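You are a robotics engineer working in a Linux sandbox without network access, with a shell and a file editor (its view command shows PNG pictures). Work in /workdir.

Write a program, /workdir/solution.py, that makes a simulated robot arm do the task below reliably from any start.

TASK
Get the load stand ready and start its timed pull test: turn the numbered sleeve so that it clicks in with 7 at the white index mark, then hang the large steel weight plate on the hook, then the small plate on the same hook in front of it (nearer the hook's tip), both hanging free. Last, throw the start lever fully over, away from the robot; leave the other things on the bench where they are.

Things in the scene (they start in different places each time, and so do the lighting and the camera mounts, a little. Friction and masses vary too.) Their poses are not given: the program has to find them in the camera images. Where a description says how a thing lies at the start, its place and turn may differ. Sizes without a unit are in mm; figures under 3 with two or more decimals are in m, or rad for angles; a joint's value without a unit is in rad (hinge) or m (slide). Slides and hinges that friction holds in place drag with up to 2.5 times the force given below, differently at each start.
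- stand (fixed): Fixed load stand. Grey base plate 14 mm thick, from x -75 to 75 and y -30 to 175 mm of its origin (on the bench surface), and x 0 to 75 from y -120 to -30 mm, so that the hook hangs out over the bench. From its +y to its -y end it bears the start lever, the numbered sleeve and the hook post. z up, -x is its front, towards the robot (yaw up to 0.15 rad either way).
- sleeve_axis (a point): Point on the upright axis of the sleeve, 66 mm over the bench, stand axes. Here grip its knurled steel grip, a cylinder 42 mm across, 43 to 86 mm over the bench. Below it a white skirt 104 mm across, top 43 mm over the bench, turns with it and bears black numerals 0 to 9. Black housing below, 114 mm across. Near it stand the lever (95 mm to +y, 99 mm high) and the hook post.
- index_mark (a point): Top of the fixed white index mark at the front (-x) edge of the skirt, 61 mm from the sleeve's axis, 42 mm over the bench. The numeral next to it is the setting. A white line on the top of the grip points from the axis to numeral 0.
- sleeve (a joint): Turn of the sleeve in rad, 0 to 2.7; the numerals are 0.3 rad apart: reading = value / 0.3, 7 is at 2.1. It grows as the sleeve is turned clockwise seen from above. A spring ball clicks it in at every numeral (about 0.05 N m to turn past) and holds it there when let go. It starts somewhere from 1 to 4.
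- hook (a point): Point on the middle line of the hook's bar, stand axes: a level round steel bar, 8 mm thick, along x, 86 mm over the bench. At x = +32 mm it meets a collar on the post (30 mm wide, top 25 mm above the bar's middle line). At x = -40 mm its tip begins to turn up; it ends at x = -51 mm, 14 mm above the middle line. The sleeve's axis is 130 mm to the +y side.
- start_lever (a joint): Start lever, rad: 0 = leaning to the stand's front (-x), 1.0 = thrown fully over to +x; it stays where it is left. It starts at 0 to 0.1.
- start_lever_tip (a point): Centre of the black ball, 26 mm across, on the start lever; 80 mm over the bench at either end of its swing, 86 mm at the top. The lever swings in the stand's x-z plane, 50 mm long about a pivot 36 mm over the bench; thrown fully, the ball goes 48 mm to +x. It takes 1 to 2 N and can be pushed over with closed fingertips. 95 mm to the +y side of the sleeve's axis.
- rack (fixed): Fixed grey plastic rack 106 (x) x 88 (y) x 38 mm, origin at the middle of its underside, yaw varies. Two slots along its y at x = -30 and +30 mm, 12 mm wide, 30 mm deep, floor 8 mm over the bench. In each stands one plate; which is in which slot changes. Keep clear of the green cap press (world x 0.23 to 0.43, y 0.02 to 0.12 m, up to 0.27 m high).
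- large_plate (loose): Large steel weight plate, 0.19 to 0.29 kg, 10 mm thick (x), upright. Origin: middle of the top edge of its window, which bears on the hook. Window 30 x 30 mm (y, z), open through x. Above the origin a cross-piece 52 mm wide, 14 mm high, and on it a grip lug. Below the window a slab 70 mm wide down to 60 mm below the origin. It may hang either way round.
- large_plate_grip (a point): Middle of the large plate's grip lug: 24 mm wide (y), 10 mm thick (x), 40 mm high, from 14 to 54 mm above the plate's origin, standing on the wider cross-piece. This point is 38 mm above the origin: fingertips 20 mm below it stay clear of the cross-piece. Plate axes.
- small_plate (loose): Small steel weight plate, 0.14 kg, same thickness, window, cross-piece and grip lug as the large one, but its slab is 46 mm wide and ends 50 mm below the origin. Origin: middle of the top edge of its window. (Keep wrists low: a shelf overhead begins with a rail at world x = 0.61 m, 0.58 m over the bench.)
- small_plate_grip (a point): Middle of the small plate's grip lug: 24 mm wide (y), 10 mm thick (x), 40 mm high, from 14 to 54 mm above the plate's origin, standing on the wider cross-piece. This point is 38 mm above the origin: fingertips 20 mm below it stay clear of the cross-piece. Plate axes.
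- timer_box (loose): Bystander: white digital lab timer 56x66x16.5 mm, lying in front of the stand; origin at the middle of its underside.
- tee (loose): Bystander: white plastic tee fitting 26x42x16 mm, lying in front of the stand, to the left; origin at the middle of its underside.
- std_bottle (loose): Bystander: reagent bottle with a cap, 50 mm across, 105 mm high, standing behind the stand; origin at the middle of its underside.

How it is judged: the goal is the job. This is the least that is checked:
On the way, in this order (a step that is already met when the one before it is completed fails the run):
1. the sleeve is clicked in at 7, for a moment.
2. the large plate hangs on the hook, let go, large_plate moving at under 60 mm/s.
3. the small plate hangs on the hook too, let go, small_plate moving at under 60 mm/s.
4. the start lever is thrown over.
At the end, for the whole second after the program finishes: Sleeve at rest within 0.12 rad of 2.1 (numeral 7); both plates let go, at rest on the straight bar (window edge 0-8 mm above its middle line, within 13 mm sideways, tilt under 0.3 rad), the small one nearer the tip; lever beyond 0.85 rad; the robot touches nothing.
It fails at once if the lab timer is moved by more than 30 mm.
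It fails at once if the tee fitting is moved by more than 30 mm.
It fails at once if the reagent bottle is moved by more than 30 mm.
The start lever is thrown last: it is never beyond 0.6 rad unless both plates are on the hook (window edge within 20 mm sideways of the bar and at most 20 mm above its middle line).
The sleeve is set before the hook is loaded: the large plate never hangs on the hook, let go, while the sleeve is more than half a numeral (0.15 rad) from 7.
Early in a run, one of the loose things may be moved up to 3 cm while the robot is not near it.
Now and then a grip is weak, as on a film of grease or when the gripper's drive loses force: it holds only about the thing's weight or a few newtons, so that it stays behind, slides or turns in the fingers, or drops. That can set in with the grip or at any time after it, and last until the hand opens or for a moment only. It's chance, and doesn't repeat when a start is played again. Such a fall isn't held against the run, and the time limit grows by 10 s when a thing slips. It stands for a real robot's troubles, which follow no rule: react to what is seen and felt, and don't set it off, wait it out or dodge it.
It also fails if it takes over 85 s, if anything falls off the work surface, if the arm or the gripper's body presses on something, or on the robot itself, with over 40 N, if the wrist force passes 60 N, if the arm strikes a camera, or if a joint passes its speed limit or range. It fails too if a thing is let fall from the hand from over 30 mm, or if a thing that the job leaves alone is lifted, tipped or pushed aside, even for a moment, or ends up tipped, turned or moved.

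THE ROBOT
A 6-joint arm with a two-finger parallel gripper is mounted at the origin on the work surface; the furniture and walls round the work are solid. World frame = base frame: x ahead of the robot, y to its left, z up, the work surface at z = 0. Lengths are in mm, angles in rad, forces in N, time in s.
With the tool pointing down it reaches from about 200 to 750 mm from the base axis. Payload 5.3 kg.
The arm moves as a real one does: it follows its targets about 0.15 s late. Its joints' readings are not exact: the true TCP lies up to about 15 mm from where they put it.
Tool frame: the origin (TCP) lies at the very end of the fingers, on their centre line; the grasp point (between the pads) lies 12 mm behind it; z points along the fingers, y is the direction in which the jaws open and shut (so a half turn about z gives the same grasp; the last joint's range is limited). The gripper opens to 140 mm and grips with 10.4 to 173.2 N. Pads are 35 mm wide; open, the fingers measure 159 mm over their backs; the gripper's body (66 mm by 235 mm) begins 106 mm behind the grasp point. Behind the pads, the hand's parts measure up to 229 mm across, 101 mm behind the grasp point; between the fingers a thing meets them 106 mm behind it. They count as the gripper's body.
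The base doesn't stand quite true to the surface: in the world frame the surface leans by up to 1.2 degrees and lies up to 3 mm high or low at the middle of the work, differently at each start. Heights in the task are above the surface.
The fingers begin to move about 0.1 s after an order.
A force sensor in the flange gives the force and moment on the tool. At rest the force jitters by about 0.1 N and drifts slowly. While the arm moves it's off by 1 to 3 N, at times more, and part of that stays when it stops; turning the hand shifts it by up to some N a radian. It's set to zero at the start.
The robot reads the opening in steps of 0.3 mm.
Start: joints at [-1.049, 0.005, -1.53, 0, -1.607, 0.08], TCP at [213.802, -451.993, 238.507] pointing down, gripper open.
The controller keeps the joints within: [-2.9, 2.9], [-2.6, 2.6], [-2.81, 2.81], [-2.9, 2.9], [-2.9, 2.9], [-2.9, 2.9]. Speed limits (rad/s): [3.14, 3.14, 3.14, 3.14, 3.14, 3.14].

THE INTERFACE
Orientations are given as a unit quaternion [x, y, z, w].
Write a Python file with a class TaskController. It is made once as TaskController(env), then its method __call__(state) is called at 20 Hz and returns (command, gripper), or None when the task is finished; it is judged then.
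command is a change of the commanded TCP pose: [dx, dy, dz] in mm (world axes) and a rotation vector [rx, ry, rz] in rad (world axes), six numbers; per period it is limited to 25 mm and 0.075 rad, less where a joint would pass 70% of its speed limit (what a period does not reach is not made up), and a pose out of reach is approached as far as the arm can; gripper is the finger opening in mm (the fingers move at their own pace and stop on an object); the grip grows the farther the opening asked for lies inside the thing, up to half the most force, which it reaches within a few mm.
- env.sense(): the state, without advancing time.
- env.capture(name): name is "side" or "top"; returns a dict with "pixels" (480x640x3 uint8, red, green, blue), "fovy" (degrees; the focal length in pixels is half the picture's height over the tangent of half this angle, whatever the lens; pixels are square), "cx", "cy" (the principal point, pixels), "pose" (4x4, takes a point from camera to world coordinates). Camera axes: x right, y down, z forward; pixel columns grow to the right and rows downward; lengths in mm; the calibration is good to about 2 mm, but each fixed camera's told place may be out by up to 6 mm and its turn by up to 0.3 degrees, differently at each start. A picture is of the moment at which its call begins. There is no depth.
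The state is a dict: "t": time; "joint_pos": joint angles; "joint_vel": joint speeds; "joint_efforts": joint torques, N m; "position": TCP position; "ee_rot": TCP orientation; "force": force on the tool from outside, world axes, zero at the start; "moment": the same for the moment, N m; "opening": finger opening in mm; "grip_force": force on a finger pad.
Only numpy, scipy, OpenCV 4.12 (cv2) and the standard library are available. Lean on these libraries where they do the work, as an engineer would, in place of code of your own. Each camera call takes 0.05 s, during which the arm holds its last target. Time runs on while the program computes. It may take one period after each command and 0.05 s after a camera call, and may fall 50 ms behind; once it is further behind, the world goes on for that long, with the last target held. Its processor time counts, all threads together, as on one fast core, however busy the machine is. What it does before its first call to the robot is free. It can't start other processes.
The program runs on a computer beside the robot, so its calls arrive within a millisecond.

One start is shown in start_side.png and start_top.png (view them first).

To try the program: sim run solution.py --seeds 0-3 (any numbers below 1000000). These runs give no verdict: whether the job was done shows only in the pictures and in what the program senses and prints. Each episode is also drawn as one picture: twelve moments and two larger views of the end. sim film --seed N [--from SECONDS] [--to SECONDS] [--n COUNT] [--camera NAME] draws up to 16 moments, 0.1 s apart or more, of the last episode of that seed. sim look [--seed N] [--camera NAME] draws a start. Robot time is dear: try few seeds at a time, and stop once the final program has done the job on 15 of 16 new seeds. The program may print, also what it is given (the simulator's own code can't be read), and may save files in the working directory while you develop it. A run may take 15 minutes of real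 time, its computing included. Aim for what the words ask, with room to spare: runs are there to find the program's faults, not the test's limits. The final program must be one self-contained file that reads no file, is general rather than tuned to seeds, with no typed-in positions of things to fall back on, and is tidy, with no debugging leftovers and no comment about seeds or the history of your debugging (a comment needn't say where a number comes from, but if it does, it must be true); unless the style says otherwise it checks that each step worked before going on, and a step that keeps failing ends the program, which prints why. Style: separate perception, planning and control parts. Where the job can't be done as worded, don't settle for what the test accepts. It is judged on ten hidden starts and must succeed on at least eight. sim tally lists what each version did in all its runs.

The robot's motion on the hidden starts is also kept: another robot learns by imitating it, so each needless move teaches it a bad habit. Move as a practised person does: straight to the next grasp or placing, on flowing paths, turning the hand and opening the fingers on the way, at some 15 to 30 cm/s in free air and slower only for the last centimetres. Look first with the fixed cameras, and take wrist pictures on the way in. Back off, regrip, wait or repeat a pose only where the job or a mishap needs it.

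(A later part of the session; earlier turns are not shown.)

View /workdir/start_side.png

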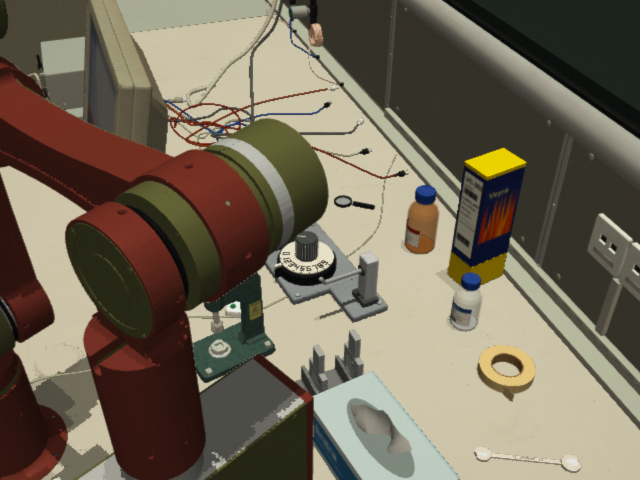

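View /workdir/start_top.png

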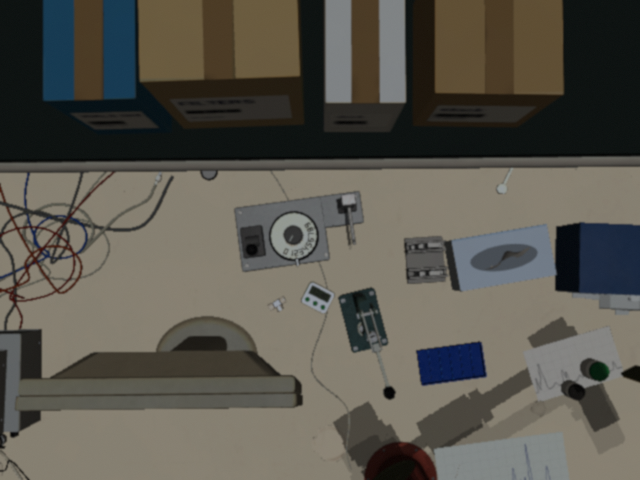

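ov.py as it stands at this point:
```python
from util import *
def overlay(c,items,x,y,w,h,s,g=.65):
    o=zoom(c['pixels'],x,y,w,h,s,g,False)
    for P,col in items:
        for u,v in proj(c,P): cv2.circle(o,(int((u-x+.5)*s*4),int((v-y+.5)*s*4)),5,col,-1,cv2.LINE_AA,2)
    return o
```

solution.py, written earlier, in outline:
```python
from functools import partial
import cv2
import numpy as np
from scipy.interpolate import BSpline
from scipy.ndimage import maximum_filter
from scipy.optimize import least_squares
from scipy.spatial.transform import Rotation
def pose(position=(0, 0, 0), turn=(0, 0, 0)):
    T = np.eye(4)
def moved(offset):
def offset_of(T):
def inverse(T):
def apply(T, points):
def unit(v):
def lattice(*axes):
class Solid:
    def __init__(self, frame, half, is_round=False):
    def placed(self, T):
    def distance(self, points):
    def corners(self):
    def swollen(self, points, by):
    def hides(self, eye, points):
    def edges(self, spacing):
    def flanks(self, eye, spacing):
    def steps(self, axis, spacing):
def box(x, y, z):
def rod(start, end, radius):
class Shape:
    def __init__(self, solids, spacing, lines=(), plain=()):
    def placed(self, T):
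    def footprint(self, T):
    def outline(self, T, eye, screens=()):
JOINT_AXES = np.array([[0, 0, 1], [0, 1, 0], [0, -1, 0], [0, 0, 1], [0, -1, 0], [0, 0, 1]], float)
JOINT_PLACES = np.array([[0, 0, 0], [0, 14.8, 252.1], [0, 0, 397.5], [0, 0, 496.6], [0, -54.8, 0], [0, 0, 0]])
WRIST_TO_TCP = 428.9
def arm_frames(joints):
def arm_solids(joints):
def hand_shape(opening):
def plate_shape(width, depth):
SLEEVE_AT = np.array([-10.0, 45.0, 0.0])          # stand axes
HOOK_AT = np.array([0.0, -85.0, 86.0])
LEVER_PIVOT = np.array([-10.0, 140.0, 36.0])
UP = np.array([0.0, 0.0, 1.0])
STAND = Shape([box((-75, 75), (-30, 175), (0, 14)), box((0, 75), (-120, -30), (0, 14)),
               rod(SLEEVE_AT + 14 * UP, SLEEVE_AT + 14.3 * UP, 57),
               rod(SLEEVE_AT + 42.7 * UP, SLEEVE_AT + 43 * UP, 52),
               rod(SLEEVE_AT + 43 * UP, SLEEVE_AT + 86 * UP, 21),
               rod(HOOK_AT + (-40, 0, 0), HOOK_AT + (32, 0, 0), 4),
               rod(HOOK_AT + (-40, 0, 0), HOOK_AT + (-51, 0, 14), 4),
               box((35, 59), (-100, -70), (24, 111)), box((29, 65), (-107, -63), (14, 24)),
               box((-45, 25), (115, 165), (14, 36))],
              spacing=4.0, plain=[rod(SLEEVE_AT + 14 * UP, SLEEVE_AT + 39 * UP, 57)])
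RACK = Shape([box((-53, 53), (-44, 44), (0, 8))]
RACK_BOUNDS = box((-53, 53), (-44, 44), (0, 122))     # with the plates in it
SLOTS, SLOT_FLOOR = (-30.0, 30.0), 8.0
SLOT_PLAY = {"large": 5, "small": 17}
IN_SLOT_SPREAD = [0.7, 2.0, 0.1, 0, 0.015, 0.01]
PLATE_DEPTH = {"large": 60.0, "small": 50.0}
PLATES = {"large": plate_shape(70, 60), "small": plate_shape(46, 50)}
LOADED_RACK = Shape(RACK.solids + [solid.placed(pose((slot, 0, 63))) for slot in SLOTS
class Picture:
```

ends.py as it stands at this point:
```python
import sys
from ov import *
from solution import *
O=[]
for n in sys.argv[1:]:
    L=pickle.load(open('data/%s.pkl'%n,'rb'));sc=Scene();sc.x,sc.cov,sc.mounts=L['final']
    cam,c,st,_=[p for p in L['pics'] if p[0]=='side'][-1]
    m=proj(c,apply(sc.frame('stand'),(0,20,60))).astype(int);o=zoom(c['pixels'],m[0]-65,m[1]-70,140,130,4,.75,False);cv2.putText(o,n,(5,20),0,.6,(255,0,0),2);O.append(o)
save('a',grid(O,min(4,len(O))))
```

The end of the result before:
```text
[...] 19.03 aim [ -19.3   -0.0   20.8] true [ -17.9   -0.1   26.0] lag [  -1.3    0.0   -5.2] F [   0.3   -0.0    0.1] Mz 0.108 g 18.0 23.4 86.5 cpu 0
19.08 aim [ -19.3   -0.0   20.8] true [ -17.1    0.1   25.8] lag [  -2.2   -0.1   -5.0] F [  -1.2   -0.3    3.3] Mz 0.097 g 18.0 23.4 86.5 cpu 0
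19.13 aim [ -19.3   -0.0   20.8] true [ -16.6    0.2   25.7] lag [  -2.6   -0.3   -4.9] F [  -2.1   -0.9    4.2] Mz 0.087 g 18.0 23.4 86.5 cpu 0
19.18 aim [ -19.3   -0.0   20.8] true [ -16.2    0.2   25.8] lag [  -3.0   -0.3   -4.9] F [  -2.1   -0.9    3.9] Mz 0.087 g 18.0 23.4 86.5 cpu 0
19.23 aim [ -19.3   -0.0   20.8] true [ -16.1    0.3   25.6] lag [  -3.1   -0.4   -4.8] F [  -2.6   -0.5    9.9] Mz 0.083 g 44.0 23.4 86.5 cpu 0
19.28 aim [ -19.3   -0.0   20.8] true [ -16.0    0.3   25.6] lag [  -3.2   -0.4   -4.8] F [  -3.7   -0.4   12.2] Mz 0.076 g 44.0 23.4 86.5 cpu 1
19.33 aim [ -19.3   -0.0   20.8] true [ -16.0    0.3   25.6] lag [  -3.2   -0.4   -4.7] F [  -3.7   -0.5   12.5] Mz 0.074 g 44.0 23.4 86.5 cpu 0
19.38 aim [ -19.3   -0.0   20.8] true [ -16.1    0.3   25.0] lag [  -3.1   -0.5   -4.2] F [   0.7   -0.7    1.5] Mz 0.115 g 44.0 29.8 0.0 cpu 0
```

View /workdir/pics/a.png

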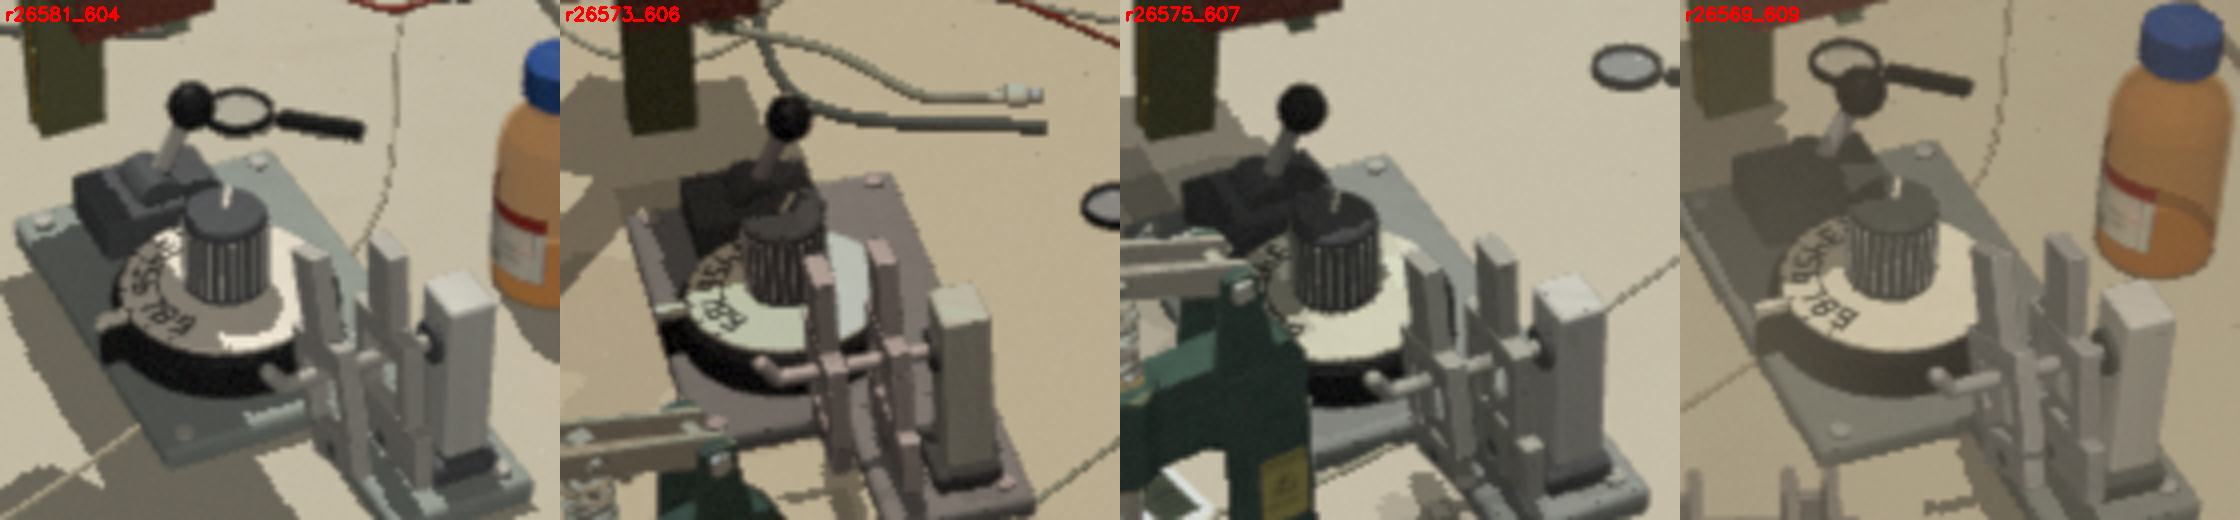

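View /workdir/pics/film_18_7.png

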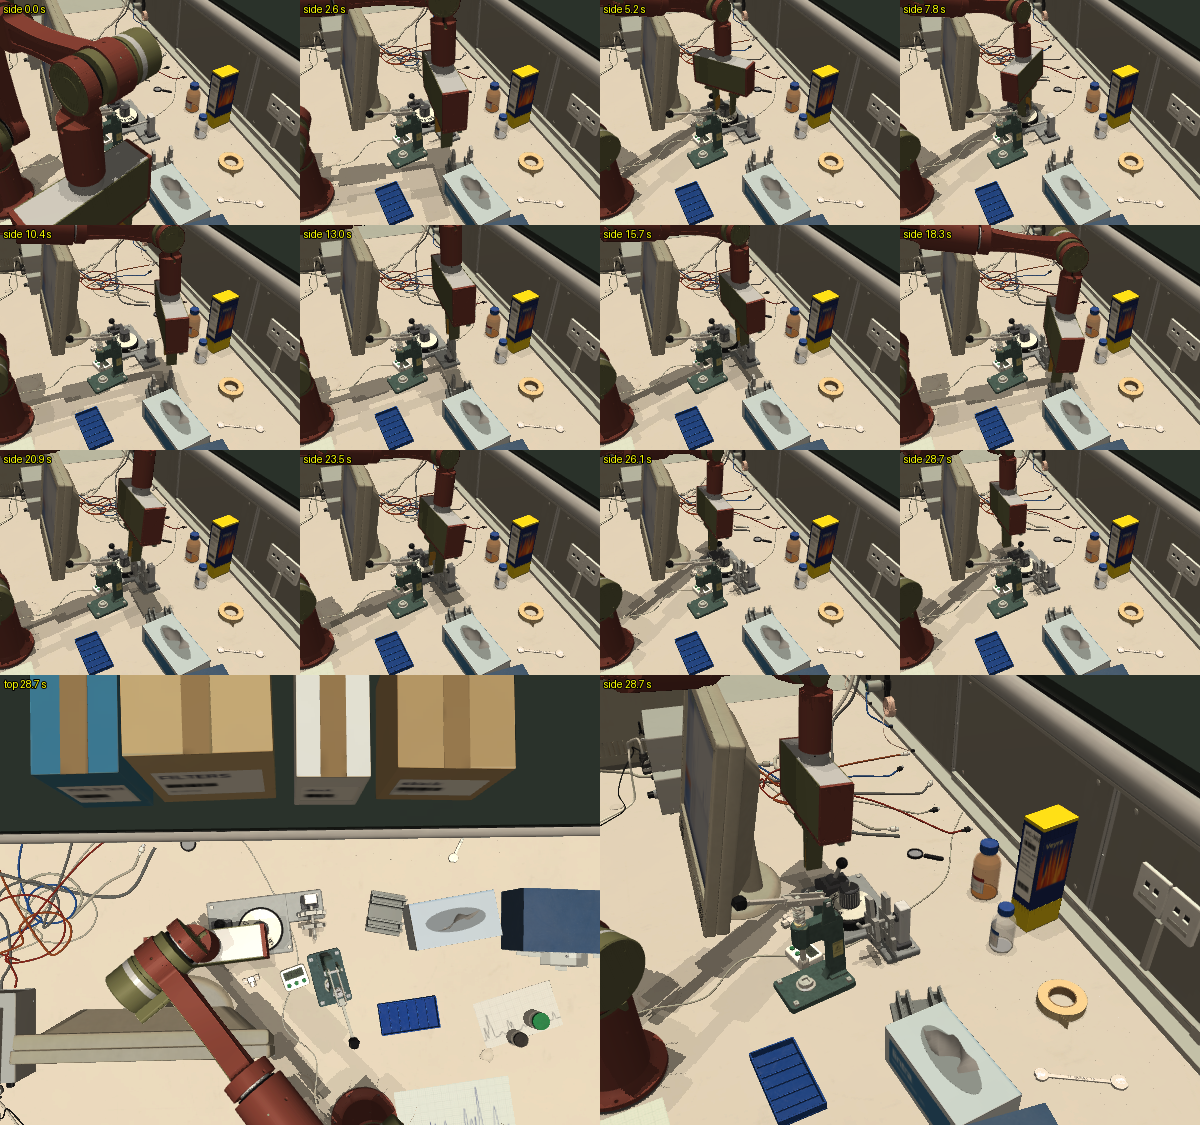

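```bash
cd /workdir; cat > hung.py <<'E'
import sys
from ov import *
from solution import *
np.set_printoptions(precision=2,suppress=True,linewidth=190)
O=[]
for n in sys.argv[1:]:
    L=pickle.load(open('data/%s.pkl'%n,'rb'));sc=Scene();sc.x,sc.cov,sc.mounts=L['final']
    last={p[0]:p for p in L['pics']};pics=[Picture(k,last[k][1],last[k][2]) for k in ('top','side')]
    for name in PLATES:
        best=[]
        for roll in np.arange(-.45,.46,.075):
            t=sc.copy();t.put(name,'stand',pose(HOOK_AT+(HANG_AT[name]+2,0,0),(roll,0,0))@pose((0,0,4)),[3,1.5,.3,.04,.05,.08])
            q=[t.observe(name,p,0) or 0 for p in pics];best.append((sum(q),q,t))
        s,q,sc=max(best,key=lambda b:b[0]);o=offset_of(inverse(sc.frame('stand'))@sc.frame(name));print(n,name,np.array(q),o[:3]-HOOK_AT,o[3:])
    for p,k in zip(pics,('top','side')):
        c=dict(last[k][1],pose=sc.camera(p));m=proj(c,apply(sc.frame('stand'),HOOK_AT)).astype(int)
        it=[(apply(sc.frame(x),PLATES[x].outline(sc.frame(x),c['pose'][:3,3])[0][::2]),(0,255,0)) for x in PLATES]
        O+=[zoom(c['pixels'],m[0]-30,m[1]-45,60,90,8,.75,False),overlay(c,it,m[0]-30,m[1]-45,60,90,8,.75)]
save('a',grid(O[:16],4 if len(O)<=8 else 8))
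E
python3 hung.py r26581_604 r26573_606 r26575_607 r26569_609 r26494_539
```

View /workdir/pics/a.png

```bash
cd /workdir; sim film --seed 2 --from 21.4 --to 27.3 --n 16 --camera top
```

```text
r26581_604 large [0.52 0.52] [13.26  1.06  3.94] [-0.09 -0.   -0.  ]
r26581_604 small [0.46 0.55] [-17.03   1.44   3.68] [-0.34 -0.01 -0.01]
r26573_606 large [0.55 0.56] [12.67  1.13  3.79] [-0.09  0.    0.  ]
r26573_606 small [0.56 0.58] [-17.    -0.76   3.97] [ 0.   -0.02  0.  ]
r26575_607 large [0.6  0.45] [14.3  -0.16  4.12] [-0.07 -0.03 -0.01]
r26575_607 small [0.48 0.56] [-16.99   1.55   3.87] [-0.19 -0.02 -0.  ]
r26569_609 large [0.56 0.57] [14.45  1.6   3.76] [-0.17  0.    0.  ]
r26569_609 small [0.43 0.53] [-14.82   1.74   3.63] [-0.38 -0.01 -0.  ]
r26494_539 large [0.38 0.49] [14.75  0.56  4.02] [-0.01 -0.05 -0.05]
r26494_539 small [0.44 0.53] [-16.37  -0.34   4.04] [-0.09 -0.01 -0.01]
```

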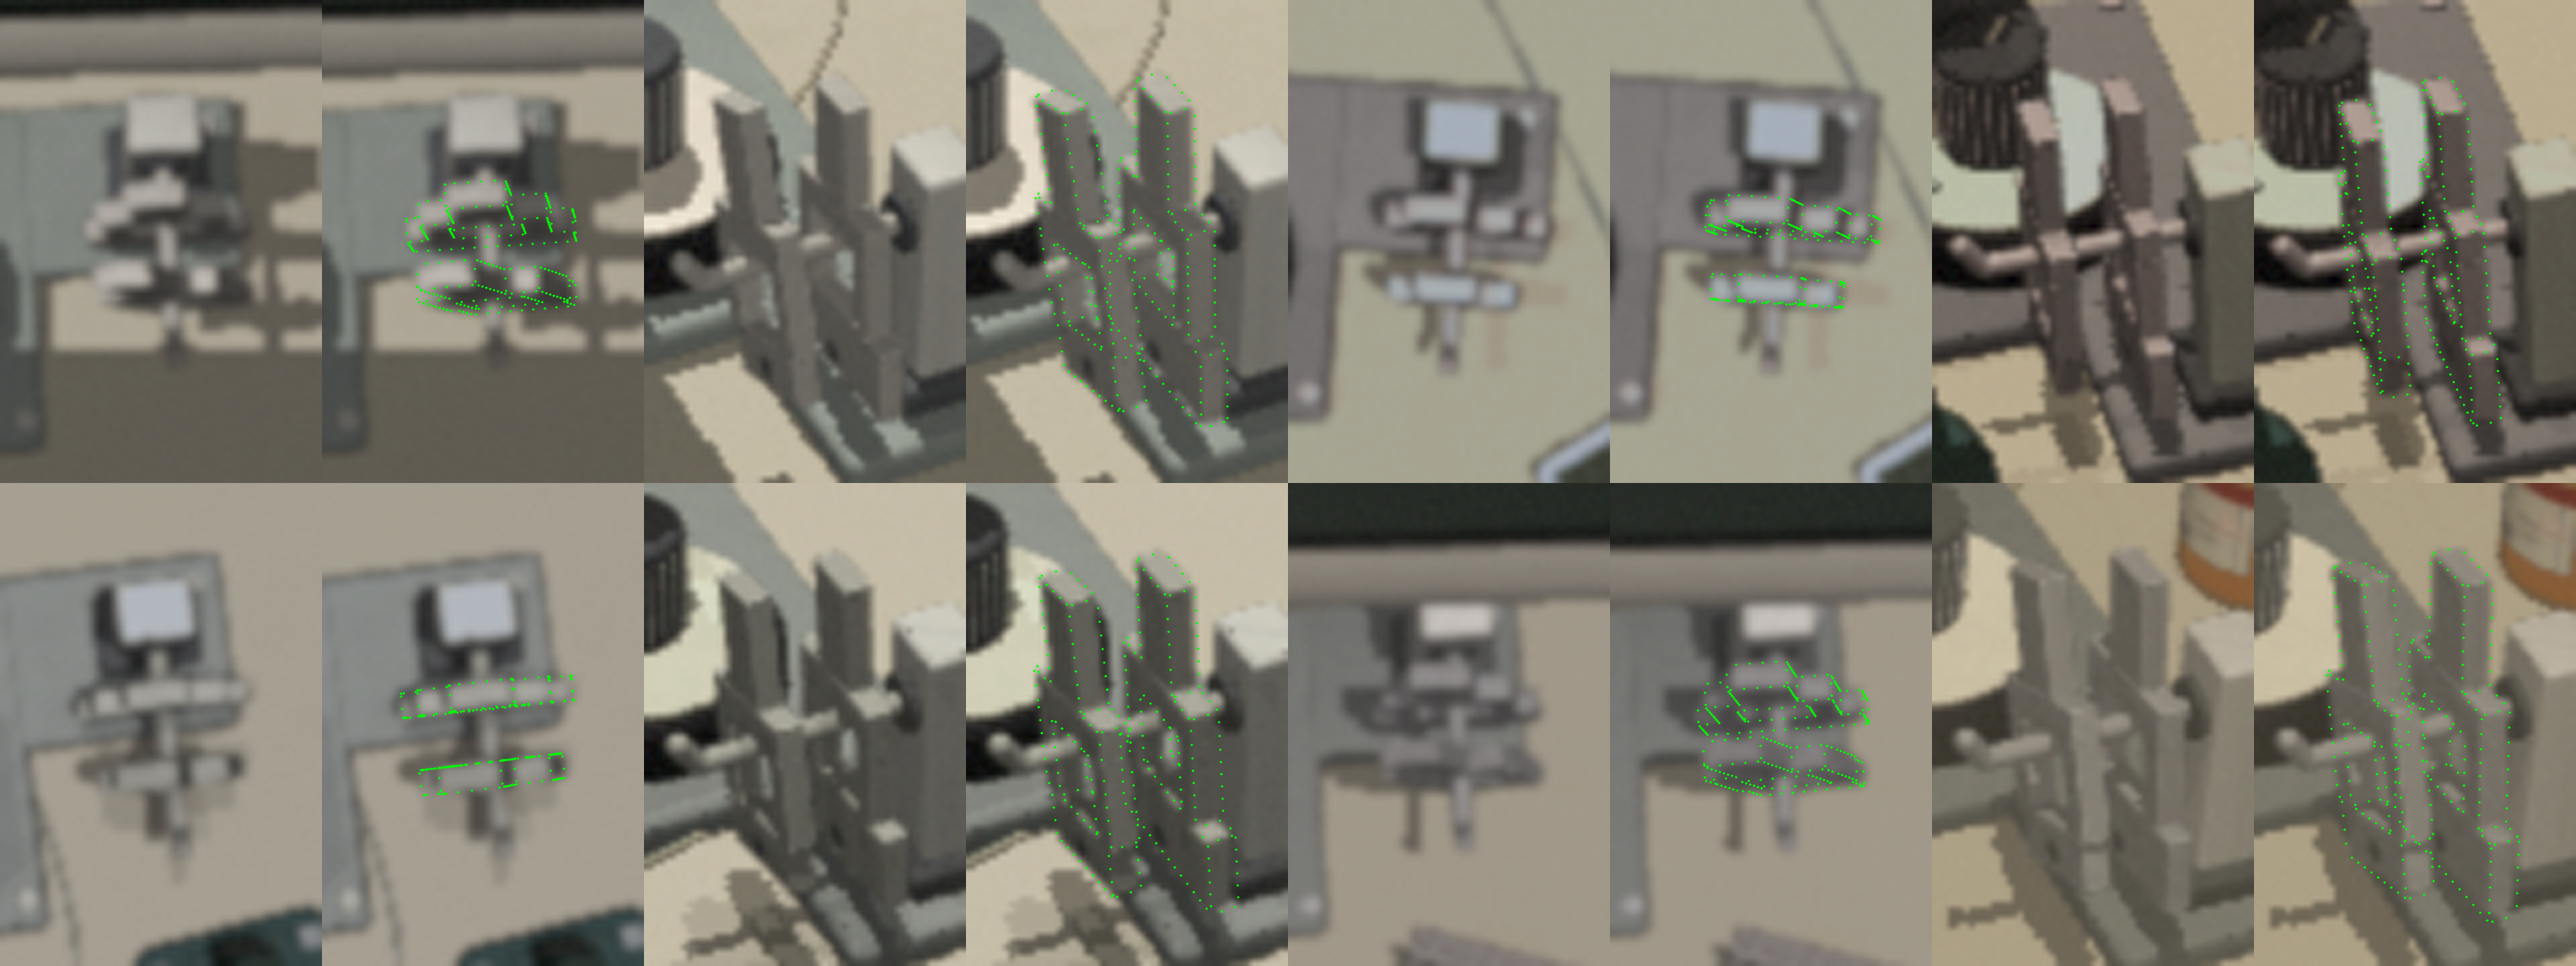

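```text
picture: /workdir/pics/part_0_2.png
```

View /workdir/pics/part_0_2.png

```bash
cd /workdir; cat > replay.py <<'E'
import sys
from ov import *
import solution as S
from solution import *
np.set_printoptions(precision=2,suppress=True,linewidth=190)
def tick(L,tag):
    t=[b for a,b in L['notes'] if a==tag][0];return min(L['ticks'],key=lambda k:abs(k['t']-t))
def replay(L,skip=lambda n,p:False,show=None):
    pics=[Picture(*p[:3]) for p in L['pics']];t0=tick(L,'knob0')['t']
    sc=Scene();sc.x,sc.cov,sc.mounts=[v.copy() for v in L['obs'][0][3]]
    for name,i,q,b,a in L['obs']:
        if pics[i].state['t']>t0 or skip(name,pics[i]): continue
        q=sc.observe(name,pics[i])
        if show is not None: show.append((name,i,q,sc.copy()))
    return sc
def knob_err(L,sc):
    A=[];b=[]
    for tag in('knob0','knob1'):
        H=inverse(sc.frame('stand'))@sc.frame('hand',tick(L,tag)['joint_pos']);p=apply(H,(0,0,-14))-SLEEVE_AT;A.append(H[:2,1]);b.append(H[:2,1]@p[:2])
    return np.linalg.solve(A,b)
if __name__=='__main__':
  O=[]
  for n in sys.argv[1:]:
    L=pickle.load(open('data/%s.pkl'%n,'rb'));sh=[];sc=replay(L,show=sh)
    print(n,knob_err(L,sc),'J',sc.x[12:18]*1e3,'B',sc.x[18:21]*[1,1e3,1e3])
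    print('   ',[(a,L['pics'][i][0],q and round(q,2),knob_err(L,s).round(1).tolist()) for a,i,q,s in sh])
    for a,i,q,s in [v for v in sh if v[0]=='hand' and L['pics'][v[1]][0]=='top'][-2:]:
        cam,c,st,_=L['pics'][i];p=Picture(cam,c,st);c=dict(c,pose=sc.camera(p));H=sc.frame('hand',st['joint_pos'])
        P=apply(H,hand_shape(st['opening']).outline(H,c['pose'][:3,3],sc.screens('hand',st))[0]);m=proj(c,apply(H,(0,0,-240))).astype(int)
        O.append(overlay(c,[(P,(0,255,0))],m[0]-85,m[1]-70,170,140,4))
  save('a',grid(O[:9],3))
E
python3 replay.py r26581_604 r26573_606 r26575_607 r26569_609 r26494_539
```

View /workdir/pics/a.png

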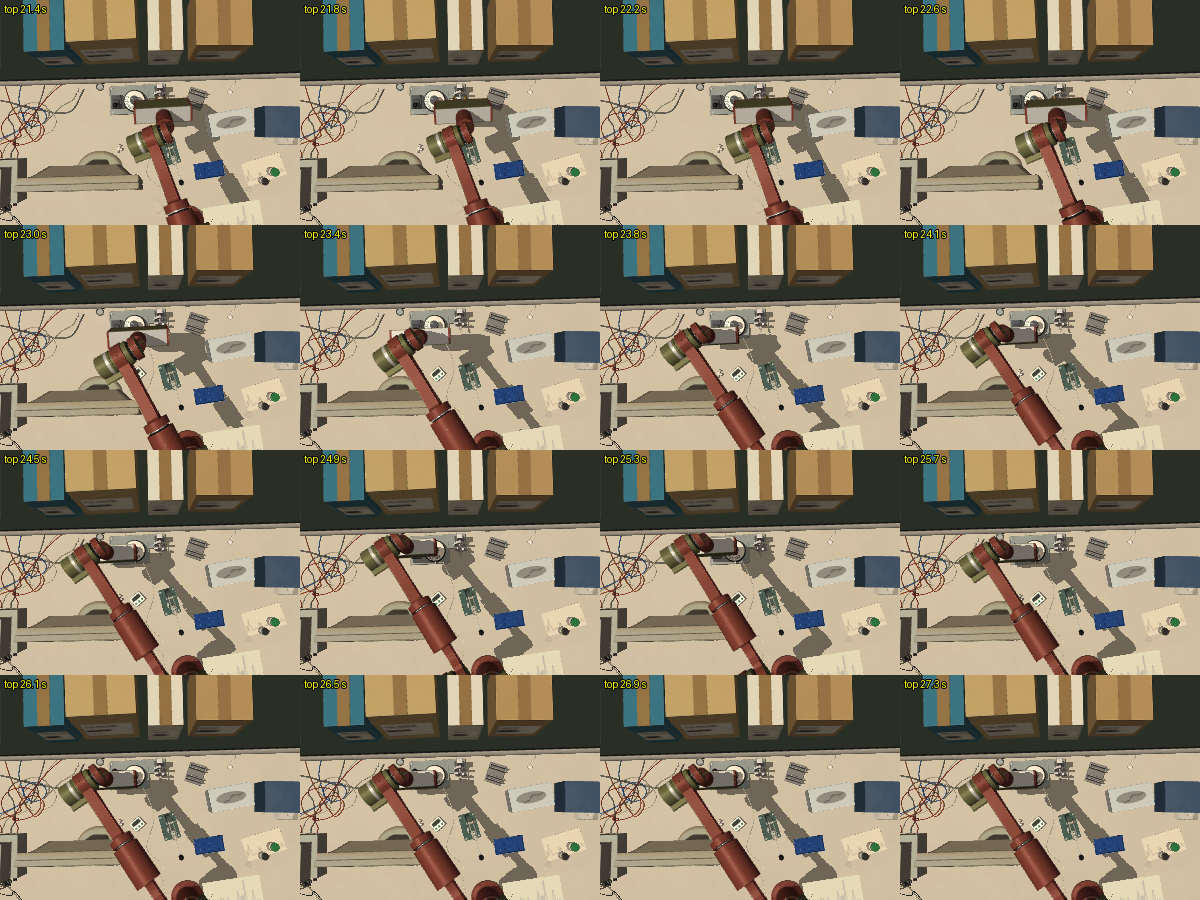

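```text
r26581_604 [-1.11 -1.36] J [-2.05  7.28 -4.51  1.56 -4.62  6.62] B [ 0.27 10.44  5.1 ]
    [('stand', 'top', 0.57, [0.4, 4.4]), ('stand', 'side', 0.52, [-0.6, -0.5]), ('hand', 'side', 0.75, [-3.0, -3.3]), ('hand', 'top', 0.79, [-1.0, -0.6]), ('hand', 'side', 0.63, [-0.5, -0.6]), ('stand', 'side', 0.56, [-0.6, -0.8]), ('hand', 'top', 0.79, [-0.4, -0.8]), ('hand', 'side', 0.62, [-0.9, -0.7]), ('stand', 'side', 0.51, [-1.0, -0.8]), ('hand', 'top', 0.48, [-1.0, -1.0]), ('hand', 'side', 0.61, [-1.0, -1.2]), ('stand', 'side', 0.45, [-1.1, -1.4])]
r26573_606 [-0.29  0.13] J [-4.71  8.69 -3.71  0.17 -5.47  3.91] B [-1.2  15.27  7.02]
    [('stand', 'top', 0.64, [3.6, 5.8]), ('stand', 'side', 0.46, [2.8, 2.4]), ('hand', 'side', 0.74, [-0.0, -5.0]), ('hand', 'top', 0.72, [-1.0, 0.3]), ('hand', 'side', 0.65, [-0.4, 0.4]), ('stand', 'side', 0.42, [-0.6, 0.2]), ('hand', 'top', 0.77, [0.3, 0.5]), ('hand', 'side', 0.64, [-0.2, 0.6]), ('stand', 'side', 0.45, [-0.2, 0.2]), ('hand', 'top', 0.69, [0.0, 0.3]), ('hand', 'side', 0.64, [-0.2, 0.4]), ('stand', 'side', 0.46, [-0.3, 0.1])]
r26575_607 [-0.91 -0.79] J [-0.66  9.82 -3.38 -1.06 -7.52  4.49] B [-0.48 11.08 -2.83]
    [('stand', 'top', 0.66, [4.6, 5.3]), ('stand', 'side', 0.43, [4.1, -0.5]), ('hand', 'side', 0.65, [-0.8, -4.9]), ('hand', 'top', 0.62, [-0.8, 0.2]), ('hand', 'side', 0.61, [-0.7, -0.2]), ('stand', 'side', 0.38, [-0.9, -0.4]), ('hand', 'top', 0.62, [-0.6, -0.2]), ('hand', 'side', 0.62, [-0.8, -0.4]), ('stand', 'side', 0.36, [-0.9, -0.7]), ('hand', 'top', 0.54, [-0.7, -0.5]), ('hand', 'side', 0.6, [-0.8, -0.6]), ('stand', 'side', 0.37, [-0.9, -0.8])]
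r26569_609 [-1.5  -2.09] J [-1.35  8.72 -4.72  1.34 -4.59  7.  ] B [-0.36  7.06 20.82]
    [('stand', 'top', 0.62, [5.8, 1.9]), ('stand', 'side', 0.45, [3.2, -4.0]), ('hand', 'side', 0.63, [-2.2, -6.7]), ('hand', 'top', 0.73, [-0.7, -1.1]), ('hand', 'side', 0.53, [-0.6, -1.3]), ('stand', 'side', 0.43, [-0.9, -1.7]), ('hand', 'top', 0.77, [-0.5, -1.6]), ('hand', 'side', 0.59, [-1.0, -1.5]), ('stand', 'side', 0.37, [-1.2, -1.8]), ('hand', 'top', 0.6, [-1.2, -1.8]), ('hand', 'side', 0.56, [-1.3, -1.9]), ('stand', 'side', 0.4, [-1.5, -2.1])]
r26494_539 [-0.39 -0.62] J [-1.75 10.2  -4.93  1.23 -5.52  6.5 ] B [-0.76  1.06 25.16]
    [('stand', 'top', 0.62, [7.6, -3.5]), ('stand', 'side', 0.49, [4.2, -0.7]), ('hand', 'side', 0.68, [-1.3, -4.1]), ('hand', 'top', 0.72, [0.3, 0.1]), ('hand', 'side', 0.61, [0.6, -0.1]), ('stand', 'side', 0.43, [0.2, -0.2]), ('hand', 'top', 0.62, [0.4, -0.1]), ('hand', 'side', 0.65, [0.2, -0.1]), ('stand', 'side', 0.42, [-0.2, -0.5]), ('hand', 'top', 0.8, [-0.1, -0.4]), ('hand', 'side', 0.63, [-0.2, -0.4]), ('stand', 'side', 0.42, [-0.4, -0.6])]
```

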